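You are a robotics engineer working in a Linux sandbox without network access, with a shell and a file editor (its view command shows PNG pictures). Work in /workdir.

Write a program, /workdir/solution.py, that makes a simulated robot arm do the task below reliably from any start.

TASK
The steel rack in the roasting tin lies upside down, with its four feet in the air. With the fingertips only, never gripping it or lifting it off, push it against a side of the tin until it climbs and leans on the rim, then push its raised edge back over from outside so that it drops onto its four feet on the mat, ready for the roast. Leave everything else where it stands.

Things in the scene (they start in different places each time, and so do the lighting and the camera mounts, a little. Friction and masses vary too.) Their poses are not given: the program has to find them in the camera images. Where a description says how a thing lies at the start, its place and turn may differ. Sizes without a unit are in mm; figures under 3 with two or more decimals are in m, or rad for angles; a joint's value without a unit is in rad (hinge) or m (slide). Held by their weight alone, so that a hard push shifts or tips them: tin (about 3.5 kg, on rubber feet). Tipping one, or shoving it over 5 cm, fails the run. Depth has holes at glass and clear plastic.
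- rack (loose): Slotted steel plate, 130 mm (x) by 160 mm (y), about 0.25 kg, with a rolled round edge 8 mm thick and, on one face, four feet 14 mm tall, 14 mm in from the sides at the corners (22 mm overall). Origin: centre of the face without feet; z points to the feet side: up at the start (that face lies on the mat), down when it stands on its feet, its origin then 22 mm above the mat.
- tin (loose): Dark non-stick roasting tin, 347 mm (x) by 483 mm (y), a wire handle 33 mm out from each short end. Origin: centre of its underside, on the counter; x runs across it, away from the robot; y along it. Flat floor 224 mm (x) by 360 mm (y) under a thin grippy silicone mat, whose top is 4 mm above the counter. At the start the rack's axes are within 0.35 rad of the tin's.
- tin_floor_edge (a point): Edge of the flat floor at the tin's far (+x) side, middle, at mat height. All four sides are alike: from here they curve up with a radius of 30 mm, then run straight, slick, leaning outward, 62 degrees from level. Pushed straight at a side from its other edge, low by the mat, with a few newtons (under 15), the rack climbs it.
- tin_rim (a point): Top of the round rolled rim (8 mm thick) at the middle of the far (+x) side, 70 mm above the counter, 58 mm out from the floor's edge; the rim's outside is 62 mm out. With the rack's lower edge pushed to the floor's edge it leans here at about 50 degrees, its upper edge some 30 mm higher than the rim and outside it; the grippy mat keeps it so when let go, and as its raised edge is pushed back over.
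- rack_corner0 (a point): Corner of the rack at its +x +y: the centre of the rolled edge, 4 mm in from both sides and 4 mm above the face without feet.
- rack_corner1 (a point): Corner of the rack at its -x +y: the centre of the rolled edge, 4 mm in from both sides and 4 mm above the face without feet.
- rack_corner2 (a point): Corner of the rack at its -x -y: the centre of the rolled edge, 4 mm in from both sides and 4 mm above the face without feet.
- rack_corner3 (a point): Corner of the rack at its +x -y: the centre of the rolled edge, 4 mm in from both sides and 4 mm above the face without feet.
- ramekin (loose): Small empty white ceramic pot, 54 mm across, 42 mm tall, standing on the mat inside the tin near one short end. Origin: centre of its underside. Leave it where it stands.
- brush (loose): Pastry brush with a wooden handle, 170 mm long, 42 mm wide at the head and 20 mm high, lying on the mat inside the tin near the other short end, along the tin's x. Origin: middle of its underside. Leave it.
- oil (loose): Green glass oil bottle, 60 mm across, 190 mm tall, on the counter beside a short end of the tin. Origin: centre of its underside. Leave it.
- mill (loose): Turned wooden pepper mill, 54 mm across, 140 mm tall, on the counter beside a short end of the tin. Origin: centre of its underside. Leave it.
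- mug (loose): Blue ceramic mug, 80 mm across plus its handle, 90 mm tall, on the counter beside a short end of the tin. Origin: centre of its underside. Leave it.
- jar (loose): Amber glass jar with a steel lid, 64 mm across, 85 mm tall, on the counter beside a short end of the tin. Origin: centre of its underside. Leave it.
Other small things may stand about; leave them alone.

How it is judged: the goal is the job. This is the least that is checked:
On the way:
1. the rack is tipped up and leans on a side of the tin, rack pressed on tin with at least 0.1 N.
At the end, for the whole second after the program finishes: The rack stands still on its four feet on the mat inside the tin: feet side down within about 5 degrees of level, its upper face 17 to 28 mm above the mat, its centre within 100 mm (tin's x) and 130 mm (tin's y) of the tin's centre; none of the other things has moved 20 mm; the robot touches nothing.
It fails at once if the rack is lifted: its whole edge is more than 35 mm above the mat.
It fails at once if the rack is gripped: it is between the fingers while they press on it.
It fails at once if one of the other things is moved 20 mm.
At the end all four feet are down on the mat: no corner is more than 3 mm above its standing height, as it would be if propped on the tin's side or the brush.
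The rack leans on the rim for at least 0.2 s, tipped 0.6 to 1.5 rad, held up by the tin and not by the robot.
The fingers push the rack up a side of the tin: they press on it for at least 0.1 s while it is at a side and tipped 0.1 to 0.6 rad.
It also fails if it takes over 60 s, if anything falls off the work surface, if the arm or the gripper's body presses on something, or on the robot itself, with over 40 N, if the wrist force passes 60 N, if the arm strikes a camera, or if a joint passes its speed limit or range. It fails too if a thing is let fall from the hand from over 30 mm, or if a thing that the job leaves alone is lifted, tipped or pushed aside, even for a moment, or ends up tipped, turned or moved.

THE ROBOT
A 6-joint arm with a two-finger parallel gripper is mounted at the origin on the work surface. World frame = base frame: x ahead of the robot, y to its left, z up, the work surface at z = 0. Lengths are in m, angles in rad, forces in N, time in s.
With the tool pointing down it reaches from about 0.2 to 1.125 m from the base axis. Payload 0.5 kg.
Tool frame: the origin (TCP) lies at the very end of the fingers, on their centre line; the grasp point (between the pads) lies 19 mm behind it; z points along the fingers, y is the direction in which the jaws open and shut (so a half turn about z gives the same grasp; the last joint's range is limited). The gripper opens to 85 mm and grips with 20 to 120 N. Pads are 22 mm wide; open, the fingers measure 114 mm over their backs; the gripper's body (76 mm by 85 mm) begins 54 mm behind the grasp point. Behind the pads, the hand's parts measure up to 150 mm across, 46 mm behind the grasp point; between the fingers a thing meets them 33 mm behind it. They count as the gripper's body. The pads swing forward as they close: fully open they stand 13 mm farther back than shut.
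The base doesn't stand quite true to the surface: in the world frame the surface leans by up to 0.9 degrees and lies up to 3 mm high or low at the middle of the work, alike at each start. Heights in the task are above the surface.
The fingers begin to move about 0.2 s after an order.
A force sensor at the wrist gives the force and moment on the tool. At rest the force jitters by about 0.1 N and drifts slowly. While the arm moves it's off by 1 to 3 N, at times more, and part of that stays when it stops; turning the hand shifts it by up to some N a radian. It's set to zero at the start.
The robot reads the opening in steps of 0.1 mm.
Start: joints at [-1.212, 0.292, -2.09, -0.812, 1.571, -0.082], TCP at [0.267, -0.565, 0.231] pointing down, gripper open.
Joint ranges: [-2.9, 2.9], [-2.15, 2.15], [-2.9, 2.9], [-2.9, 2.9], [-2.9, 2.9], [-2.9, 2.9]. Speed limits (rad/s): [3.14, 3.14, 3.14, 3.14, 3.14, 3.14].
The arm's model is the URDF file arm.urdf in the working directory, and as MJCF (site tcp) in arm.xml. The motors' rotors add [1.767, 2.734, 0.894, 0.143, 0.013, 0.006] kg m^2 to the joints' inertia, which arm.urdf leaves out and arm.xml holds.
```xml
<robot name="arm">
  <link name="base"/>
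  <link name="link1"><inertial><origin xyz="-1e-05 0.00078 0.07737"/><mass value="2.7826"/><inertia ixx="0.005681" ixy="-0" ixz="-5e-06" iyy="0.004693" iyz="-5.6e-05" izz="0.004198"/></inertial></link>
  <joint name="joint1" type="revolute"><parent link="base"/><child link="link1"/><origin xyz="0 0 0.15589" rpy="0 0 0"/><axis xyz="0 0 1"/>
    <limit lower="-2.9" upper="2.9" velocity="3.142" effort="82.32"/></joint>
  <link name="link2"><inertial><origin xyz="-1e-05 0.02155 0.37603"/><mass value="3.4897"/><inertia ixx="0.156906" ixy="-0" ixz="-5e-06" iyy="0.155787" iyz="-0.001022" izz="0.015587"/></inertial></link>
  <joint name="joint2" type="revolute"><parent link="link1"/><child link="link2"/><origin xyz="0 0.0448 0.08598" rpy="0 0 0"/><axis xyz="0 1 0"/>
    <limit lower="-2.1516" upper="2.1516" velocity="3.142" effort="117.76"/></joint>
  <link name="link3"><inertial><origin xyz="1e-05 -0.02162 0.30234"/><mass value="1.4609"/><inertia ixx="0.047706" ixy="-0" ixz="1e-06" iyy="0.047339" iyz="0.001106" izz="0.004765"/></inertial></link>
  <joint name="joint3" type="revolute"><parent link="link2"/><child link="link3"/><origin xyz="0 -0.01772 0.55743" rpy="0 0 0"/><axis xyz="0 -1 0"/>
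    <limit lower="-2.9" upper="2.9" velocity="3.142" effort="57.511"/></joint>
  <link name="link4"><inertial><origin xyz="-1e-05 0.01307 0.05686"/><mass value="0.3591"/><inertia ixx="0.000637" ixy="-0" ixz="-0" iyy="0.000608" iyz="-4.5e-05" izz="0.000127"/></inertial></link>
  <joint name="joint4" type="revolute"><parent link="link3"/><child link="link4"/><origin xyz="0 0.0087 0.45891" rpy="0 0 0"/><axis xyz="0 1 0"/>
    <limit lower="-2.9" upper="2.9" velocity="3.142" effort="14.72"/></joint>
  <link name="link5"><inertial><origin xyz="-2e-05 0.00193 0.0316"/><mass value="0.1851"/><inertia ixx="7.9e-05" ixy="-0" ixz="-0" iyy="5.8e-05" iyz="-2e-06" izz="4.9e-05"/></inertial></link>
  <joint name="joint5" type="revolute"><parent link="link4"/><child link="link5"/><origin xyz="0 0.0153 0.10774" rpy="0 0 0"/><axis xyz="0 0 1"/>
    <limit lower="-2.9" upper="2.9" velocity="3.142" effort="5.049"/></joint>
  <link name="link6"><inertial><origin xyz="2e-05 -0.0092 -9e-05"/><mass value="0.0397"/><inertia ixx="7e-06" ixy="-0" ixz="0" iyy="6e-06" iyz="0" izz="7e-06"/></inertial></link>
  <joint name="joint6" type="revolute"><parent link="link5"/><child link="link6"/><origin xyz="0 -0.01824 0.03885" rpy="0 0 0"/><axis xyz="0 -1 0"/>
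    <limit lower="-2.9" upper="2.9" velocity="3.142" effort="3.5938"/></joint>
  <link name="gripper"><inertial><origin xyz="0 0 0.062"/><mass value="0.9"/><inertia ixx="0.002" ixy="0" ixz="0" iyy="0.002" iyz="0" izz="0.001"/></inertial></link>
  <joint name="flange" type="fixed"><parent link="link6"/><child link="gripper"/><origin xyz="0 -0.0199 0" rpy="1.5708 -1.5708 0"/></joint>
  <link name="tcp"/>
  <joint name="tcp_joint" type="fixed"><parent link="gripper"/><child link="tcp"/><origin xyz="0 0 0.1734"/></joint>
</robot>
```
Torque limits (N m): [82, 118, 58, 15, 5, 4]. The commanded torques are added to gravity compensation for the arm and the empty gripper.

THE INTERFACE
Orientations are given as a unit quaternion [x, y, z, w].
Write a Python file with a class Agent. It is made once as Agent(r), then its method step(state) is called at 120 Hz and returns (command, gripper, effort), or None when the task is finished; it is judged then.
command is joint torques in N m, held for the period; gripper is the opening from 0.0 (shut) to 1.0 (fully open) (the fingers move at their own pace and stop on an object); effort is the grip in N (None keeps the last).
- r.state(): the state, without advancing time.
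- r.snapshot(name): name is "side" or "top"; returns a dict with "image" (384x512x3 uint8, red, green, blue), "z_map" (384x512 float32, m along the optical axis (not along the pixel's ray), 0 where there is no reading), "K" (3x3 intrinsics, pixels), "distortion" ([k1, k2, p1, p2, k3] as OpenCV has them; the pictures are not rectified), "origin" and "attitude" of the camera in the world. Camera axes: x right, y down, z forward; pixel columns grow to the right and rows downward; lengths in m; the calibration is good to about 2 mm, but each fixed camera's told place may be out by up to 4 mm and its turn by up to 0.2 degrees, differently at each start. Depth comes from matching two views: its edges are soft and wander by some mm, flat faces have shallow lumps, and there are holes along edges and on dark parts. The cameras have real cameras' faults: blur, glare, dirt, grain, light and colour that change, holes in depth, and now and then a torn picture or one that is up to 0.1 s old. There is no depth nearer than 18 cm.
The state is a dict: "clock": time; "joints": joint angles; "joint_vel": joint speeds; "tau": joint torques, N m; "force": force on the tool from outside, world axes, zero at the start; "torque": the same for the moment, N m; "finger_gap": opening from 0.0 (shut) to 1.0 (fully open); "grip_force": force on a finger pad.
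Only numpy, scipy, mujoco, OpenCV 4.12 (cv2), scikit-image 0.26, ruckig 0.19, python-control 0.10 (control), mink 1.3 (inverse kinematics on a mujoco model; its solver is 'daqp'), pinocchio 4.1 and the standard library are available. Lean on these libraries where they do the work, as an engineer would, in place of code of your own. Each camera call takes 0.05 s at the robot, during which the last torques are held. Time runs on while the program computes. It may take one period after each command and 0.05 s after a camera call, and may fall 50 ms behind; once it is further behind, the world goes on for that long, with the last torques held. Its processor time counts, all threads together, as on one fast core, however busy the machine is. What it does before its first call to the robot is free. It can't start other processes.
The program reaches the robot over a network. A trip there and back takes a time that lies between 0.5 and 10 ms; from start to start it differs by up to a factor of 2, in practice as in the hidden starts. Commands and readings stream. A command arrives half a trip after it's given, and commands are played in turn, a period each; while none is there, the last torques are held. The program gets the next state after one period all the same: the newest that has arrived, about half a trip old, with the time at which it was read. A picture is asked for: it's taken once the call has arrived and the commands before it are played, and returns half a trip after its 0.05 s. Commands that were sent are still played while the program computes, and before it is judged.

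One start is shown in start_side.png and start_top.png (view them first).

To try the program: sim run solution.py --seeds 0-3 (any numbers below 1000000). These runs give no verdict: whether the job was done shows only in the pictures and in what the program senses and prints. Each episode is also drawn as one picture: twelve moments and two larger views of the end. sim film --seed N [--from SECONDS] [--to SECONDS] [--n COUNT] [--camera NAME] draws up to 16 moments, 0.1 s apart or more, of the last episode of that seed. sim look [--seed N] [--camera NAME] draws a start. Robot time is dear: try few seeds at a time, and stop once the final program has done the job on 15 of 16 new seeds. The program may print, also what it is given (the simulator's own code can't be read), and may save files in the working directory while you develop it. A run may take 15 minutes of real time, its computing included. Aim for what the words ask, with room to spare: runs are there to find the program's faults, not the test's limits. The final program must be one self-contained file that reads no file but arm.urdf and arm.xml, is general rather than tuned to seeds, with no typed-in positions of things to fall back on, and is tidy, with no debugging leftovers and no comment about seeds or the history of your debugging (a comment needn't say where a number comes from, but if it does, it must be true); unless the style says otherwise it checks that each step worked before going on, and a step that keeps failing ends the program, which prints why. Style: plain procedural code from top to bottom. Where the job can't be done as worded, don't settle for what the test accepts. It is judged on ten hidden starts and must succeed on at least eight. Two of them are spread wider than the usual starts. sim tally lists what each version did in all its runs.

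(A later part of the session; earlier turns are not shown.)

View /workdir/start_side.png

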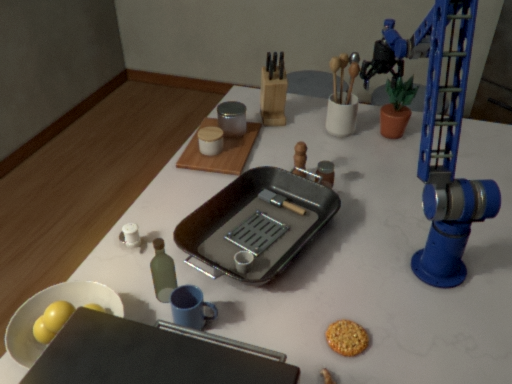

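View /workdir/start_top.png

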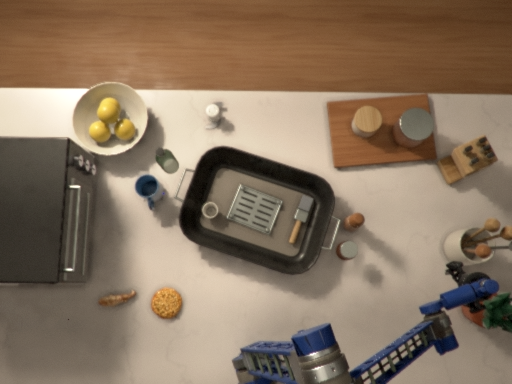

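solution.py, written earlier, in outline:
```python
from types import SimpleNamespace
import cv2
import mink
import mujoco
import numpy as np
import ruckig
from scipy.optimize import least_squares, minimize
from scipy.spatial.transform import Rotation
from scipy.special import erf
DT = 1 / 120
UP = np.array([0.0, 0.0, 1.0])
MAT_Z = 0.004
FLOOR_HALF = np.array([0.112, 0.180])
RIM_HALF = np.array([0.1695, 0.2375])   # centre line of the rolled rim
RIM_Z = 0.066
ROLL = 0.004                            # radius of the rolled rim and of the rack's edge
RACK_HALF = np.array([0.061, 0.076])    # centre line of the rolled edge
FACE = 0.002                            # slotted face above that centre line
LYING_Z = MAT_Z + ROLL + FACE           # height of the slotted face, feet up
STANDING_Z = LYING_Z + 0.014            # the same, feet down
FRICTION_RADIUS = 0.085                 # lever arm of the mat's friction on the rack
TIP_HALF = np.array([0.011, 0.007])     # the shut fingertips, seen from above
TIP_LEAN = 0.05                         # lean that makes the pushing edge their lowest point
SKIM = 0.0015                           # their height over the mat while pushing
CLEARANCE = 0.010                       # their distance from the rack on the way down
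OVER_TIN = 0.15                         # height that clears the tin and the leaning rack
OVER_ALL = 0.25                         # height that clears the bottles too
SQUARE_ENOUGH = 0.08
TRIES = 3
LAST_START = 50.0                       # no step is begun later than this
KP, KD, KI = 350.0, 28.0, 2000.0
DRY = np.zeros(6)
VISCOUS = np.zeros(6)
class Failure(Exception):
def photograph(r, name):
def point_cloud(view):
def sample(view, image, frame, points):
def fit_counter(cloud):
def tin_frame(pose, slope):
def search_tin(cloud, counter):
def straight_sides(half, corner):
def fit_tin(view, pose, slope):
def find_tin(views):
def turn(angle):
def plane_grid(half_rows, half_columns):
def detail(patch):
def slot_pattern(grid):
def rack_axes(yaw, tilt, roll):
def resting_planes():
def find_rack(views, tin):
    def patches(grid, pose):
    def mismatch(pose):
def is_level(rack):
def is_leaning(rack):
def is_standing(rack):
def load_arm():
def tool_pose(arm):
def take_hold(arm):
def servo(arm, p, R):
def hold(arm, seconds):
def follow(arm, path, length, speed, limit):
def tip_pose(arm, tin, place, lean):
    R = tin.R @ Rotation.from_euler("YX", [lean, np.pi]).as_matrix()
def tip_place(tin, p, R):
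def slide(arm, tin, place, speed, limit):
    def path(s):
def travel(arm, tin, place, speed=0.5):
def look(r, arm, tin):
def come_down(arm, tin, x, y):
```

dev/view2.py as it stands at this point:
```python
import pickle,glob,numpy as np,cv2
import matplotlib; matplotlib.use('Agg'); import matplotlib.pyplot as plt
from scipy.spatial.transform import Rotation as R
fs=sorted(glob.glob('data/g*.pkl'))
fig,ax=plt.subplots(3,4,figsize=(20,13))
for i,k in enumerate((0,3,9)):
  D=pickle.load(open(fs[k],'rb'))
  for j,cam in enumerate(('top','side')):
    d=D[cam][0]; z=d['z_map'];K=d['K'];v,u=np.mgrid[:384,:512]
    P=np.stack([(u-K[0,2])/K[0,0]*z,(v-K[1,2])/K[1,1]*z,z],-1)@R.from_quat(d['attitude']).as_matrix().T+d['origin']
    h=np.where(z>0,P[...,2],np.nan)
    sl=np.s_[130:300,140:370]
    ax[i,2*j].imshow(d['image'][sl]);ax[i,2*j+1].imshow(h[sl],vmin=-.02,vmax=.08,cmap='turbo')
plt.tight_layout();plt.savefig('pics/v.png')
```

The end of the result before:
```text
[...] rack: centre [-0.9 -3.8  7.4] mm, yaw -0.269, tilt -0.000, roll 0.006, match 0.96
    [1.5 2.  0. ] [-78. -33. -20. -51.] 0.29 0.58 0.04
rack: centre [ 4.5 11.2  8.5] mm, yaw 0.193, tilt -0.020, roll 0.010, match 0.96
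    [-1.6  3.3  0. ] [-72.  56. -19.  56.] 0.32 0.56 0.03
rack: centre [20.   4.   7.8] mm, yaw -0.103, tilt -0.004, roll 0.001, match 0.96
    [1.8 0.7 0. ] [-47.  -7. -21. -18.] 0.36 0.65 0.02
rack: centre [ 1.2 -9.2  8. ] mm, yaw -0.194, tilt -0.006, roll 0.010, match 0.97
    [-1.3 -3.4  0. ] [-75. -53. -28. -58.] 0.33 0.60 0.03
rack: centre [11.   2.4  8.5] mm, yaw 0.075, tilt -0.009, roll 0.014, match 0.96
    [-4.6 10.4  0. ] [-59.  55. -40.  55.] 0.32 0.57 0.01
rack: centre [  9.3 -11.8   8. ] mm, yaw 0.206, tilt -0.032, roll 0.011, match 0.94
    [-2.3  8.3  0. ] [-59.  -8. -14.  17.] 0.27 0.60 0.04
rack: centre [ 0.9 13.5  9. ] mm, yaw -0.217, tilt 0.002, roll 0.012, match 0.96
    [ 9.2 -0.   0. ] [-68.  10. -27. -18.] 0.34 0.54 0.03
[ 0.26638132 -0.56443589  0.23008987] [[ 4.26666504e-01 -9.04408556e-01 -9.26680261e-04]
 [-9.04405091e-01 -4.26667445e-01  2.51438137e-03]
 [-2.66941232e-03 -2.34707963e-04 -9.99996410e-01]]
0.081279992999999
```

```bash
cd /workdir; cat > dev/tail.py <<'E'

import pickle as _pk, time as _t
_A=Agent
class _R:
    def __init__(s,r): s.r=r; s.shots=[]
    def state(s): return s.r.state()
    def snapshot(s,n):
        d=s.r.snapshot(n); s.shots.append((n,d)); return d
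class Agent(_A):
    def __init__(s,r):
        s.rr=_R(r); super().__init__(s.rr); s.log=[]; s.saved=False
    def step(s,st):
        out=super().step(st)
        if out is not None: s.log.append((st,s.arm.q.copy(),s.arm.p.copy(),out[0].copy()))
        if out is None:
            print('end at %.1f'%st['clock'])
            _pk.dump(dict(log=s.log,shots=s.rr.shots),open('/workdir/data/r%d.pkl'%_t.time_ns(),'wb'))
        return out
E
cat > dev/go.sh <<'E'
cat solution.py dev/tail.py > dev/logged.py; sim run dev/logged.py --seeds $1
E
cat > dev/plot.py <<'E'
import sys,pickle,glob,numpy as np;sys.path.insert(0,'.')
import solution as S
import matplotlib; matplotlib.use('Agg'); import matplotlib.pyplot as plt
L=pickle.load(open(sorted(glob.glob('data/r*.pkl'))[int(sys.argv[1])],'rb'))['log']
a=S.load_arm();P=[]
for l in L:a.state=l[0];P.append(S.tool_pose(a)[0])
P=np.array(P);g=lambda k:np.array([l[0][k] for l in L]);t=g('clock');Q,Pd,U=[np.array([l[i] for l in L]) for i in(1,2,3)]
fig,ax=plt.subplots(6,1,figsize=(20,16),sharex=True)
ax[0].plot(t,P);ax[1].plot(t[1:],1e3*(P[1:]-Pd[:-1]));ax[1].set_ylim(-6,6);ax[2].plot(t,g('force'));ax[3].plot(t[1:],1e3*(g('joints')[1:]-Q[:-1]));ax[3].set_ylim(-25,25);ax[4].plot(t,U);ax[5].plot(t,g('joint_vel'))
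for x,n in zip(ax,'pos err force qerr u qd'.split()):x.grid();x.set_ylabel(n)
ax[3].legend('123456')
if len(sys.argv)>2:ax[0].set_xlim(float(sys.argv[2]),float(sys.argv[3]))
plt.tight_layout();plt.savefig('pics/v.png')
E
bash dev/go.sh 2; python dev/plot.py -1; ls pics
```

View /workdir/pics/v.png

```text
seed 2: ran (18.2 s, 0.96 s of it while the program computed)
  peaks (forces smoothed over 0.04 s; joint_speed as a share of its limit): {'wrist_N': 23.23, 'joint_speed': 0.54}
  printed:
    rack: centre [10.7  7.4  8.9] mm, yaw -0.264, tilt -0.004, roll 0.007, match 0.96
    squaring push [-64. -12.] [-16. -38.]
    mat felt 0.6 mm from where it was expected
    rack: centre [51.1  1.7  8.8] mm, yaw 0.088, tilt -0.006, roll 0.012, match 0.96
    squaring push [-19.  54.] [-1. 58.]
    mat felt -0.2 mm from where it was expected
    stopped: the hand met something on its way
    end at 16.8
seed 2 drawn, picture: /workdir/pics/film_13_2.png
1 run
all_side.png
all_top.png
film_13_2.png
v.png
```

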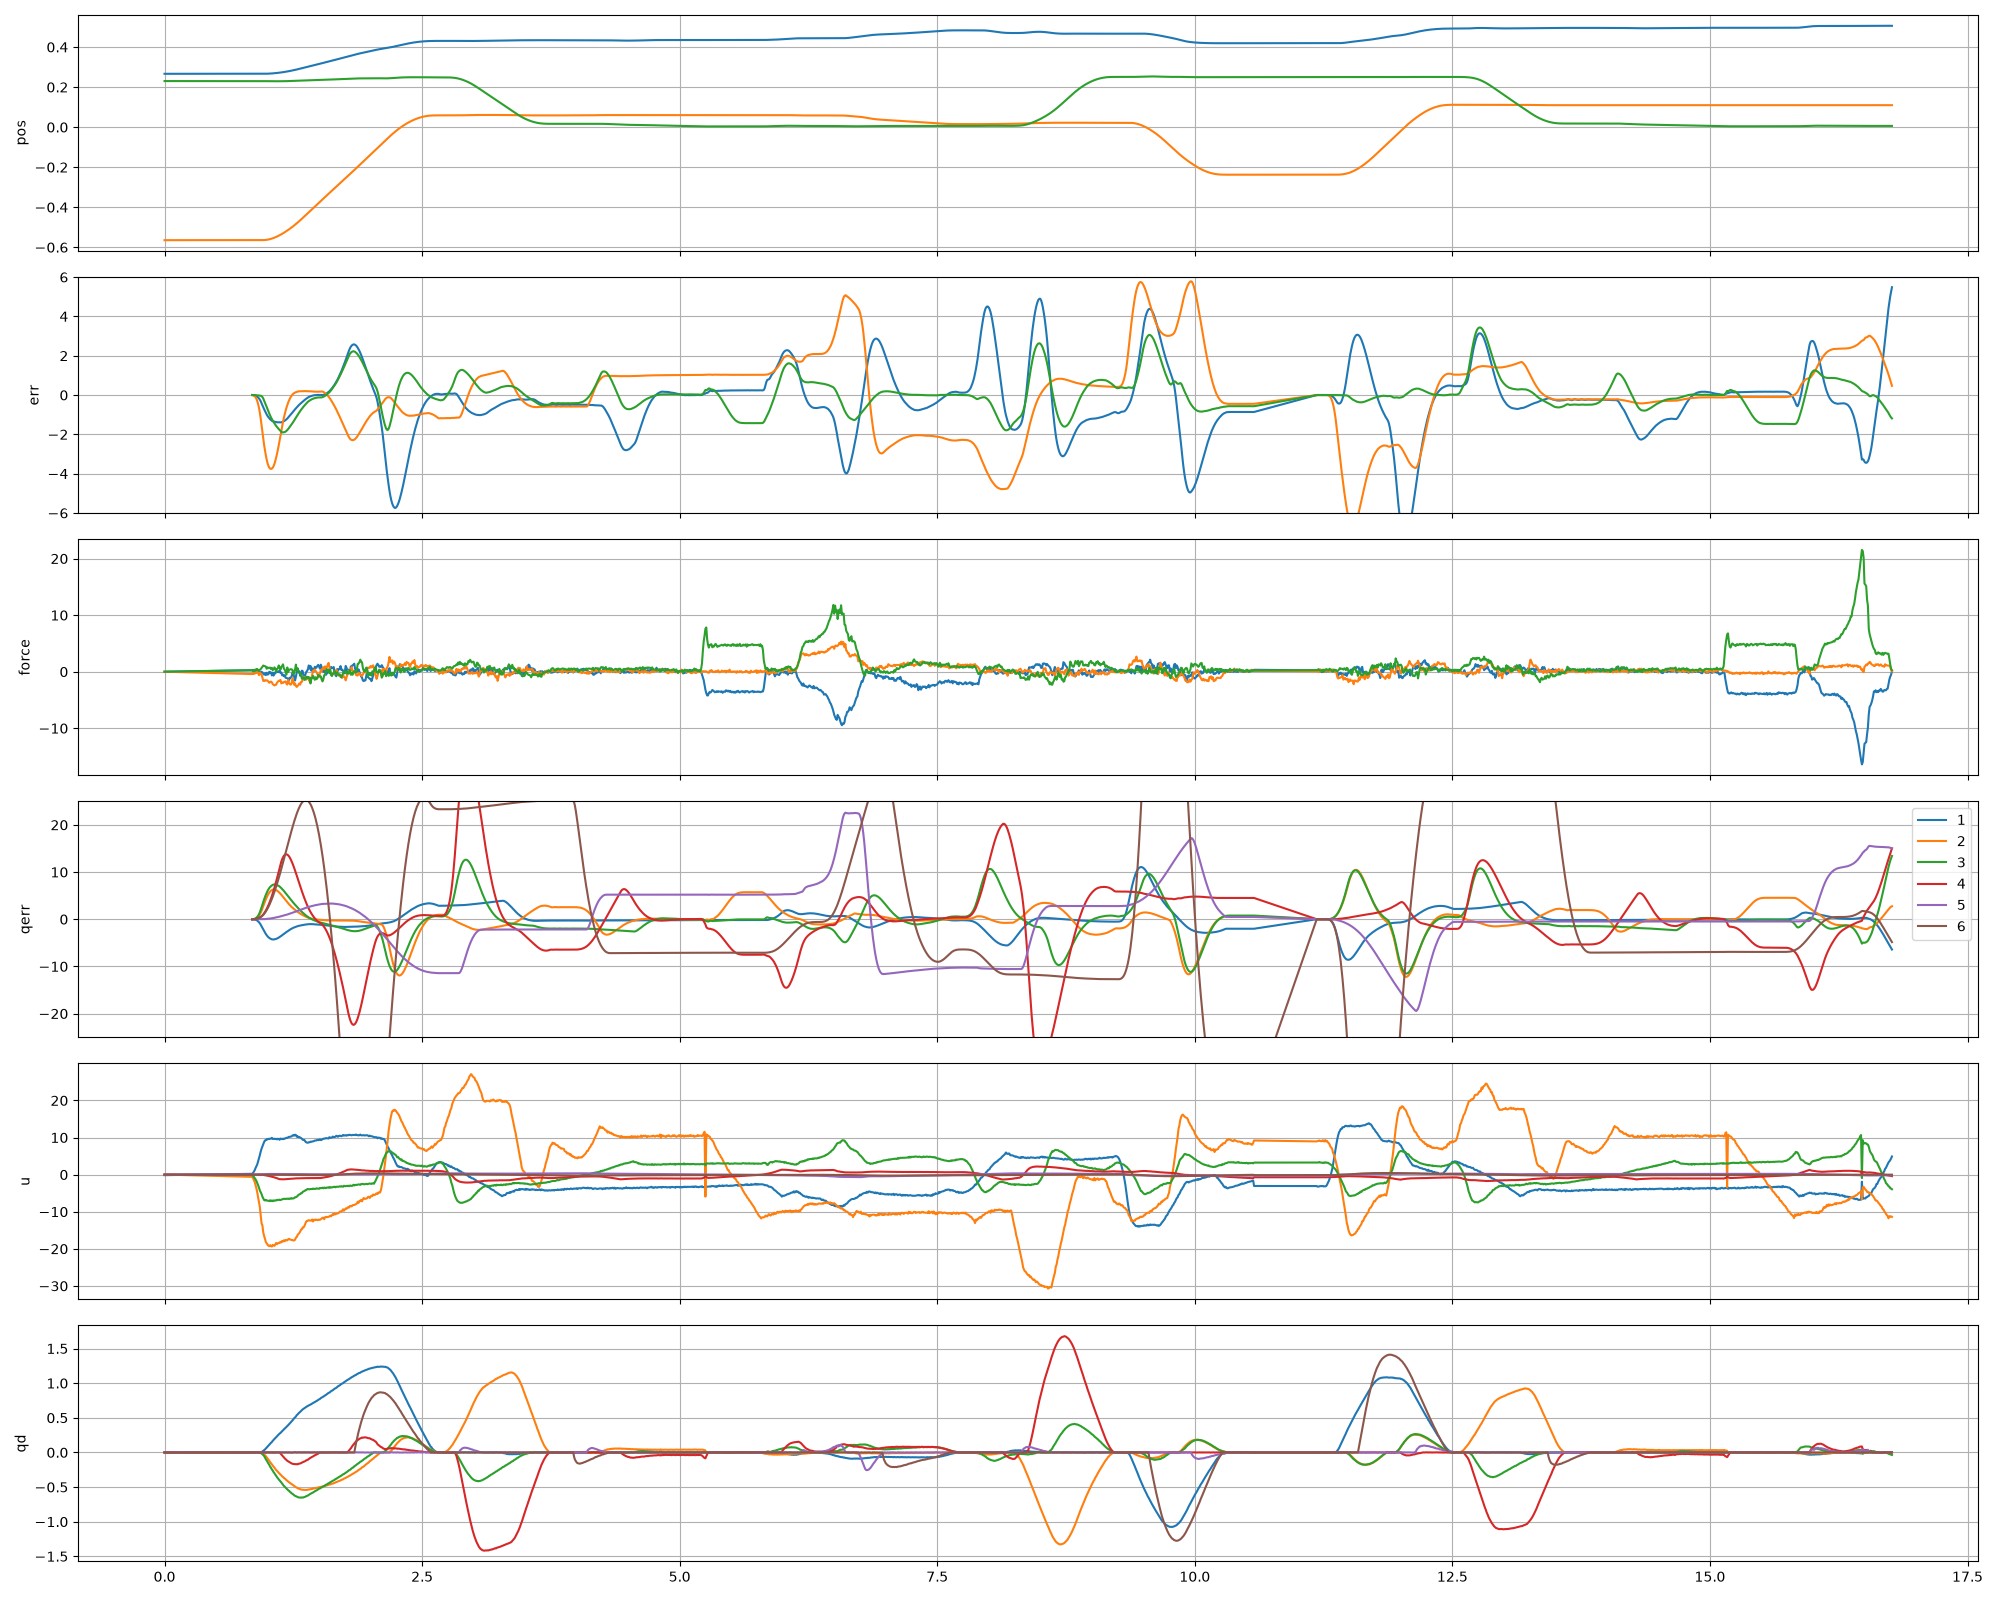

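```bash
cd /workdir; cat > dev/ident.py <<'E'
import sys,pickle,glob,numpy as np,mujoco;sys.path.insert(0,'.')
import solution as S
from scipy.signal import savgol_filter as sg
import matplotlib; matplotlib.use('Agg'); import matplotlib.pyplot as plt
np.set_printoptions(precision=3,suppress=True)
fig,ax=plt.subplots(4,3,figsize=(21,16));ax=ax.ravel()
for f in sys.argv[1:]:
 L=pickle.load(open(sorted(glob.glob('data/r*.pkl'))[int(f)],'rb'))['log']
 a=S.load_arm();m,d=a.model,a.data
 g=lambda k:np.array([l[0][k] for l in L]);t=g('clock');U=np.array([l[3] for l in L]);q,v,tau,F=g('joints'),g('joint_vel'),g('tau'),g('force')
 acc=sg(v,9,2,deriv=1,delta=S.DT,axis=0);D=[];G=[]
 for i in range(len(t)):
    d.qpos[:]=q[i];d.qvel[:]=0;d.qacc[:]=0;mujoco.mj_inverse(m,d);G.append(d.qfrc_inverse.copy())
    d.qvel[:]=v[i];d.qacc[:]=acc[i];mujoco.mj_inverse(m,d);D.append(d.qfrc_inverse.copy())
 D,G=np.array(D),np.array(G)
 print('delay',[round(np.median(abs((tau-G)[5:,:3]-U[5-k:len(U)-k,:3])),3) for k in range(5)],np.unique(np.round(np.diff(t),4)))
 print('vel noise',v[-200:].std(0),np.diff(v,2,axis=0).std(0), 'vel lag',[np.median(abs((np.gradient(q,axis=0)/S.DT)[5-k:len(q)-k,1]-v[5:,1])[abs(acc[5:,1])>1]).round(4) for k in range(3)])
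 fr=tau-D;ok=np.linalg.norm(F,axis=1)<3.5
 for j in range(6):
    k=ok&(abs(v[:,j])>.015);s=np.sign(v[k,j]);A=np.c_[s,v[k,j],s*abs(G[k,j]),s*0+1]
    if j in(0,4,5):A[:,2]=0
    c=np.linalg.lstsq(A,fr[k,j],rcond=None)[0];print(j+1,c,(A@c-fr[k,j]).std().round(3),abs(G[:,j]).mean())
    ax[j].scatter(v[ok,j],fr[ok,j],s=4,c=abs(G[ok,j]));ax[j].grid();ax[6+j].scatter(v[ok,j],fr[ok,j],s=4);ax[6+j].set_xlim(-.15,.15);ax[6+j].grid()
plt.tight_layout();plt.savefig('pics/v.png')
E
python dev/ident.py -1
```

View /workdir/pics/v.png

View /workdir/pics/film_13_2.png

```text
delay [np.float64(0.202), np.float64(0.143), np.float64(0.201), np.float64(0.234), np.float64(0.271)] [0.008 0.008 0.608 0.85 ]
vel noise [0.009 0.009 0.024 0.037 0.017 0.001] [0.003 0.004 0.004 0.004 0.005 0.005] vel lag [np.float64(0.0013), np.float64(0.0179), np.float64(0.0361)]
1 [ 4.689  4.008  0.    -0.066] 0.653 0.0
2 [ 8.994  6.733  0.065 -0.214] 0.709 15.637461404343373
3 [3.344 2.251 0.001 0.02 ] 0.384 4.687534357596493
4 [-6.228  0.438  4.03  -0.06 ] 0.106 1.777929868504819
5 [ 0.293  0.545  0.    -0.031] 0.058 0.009565991419648017
6 [0.207 0.06  0.    0.001] 0.012 2.722982326231664e-07
```

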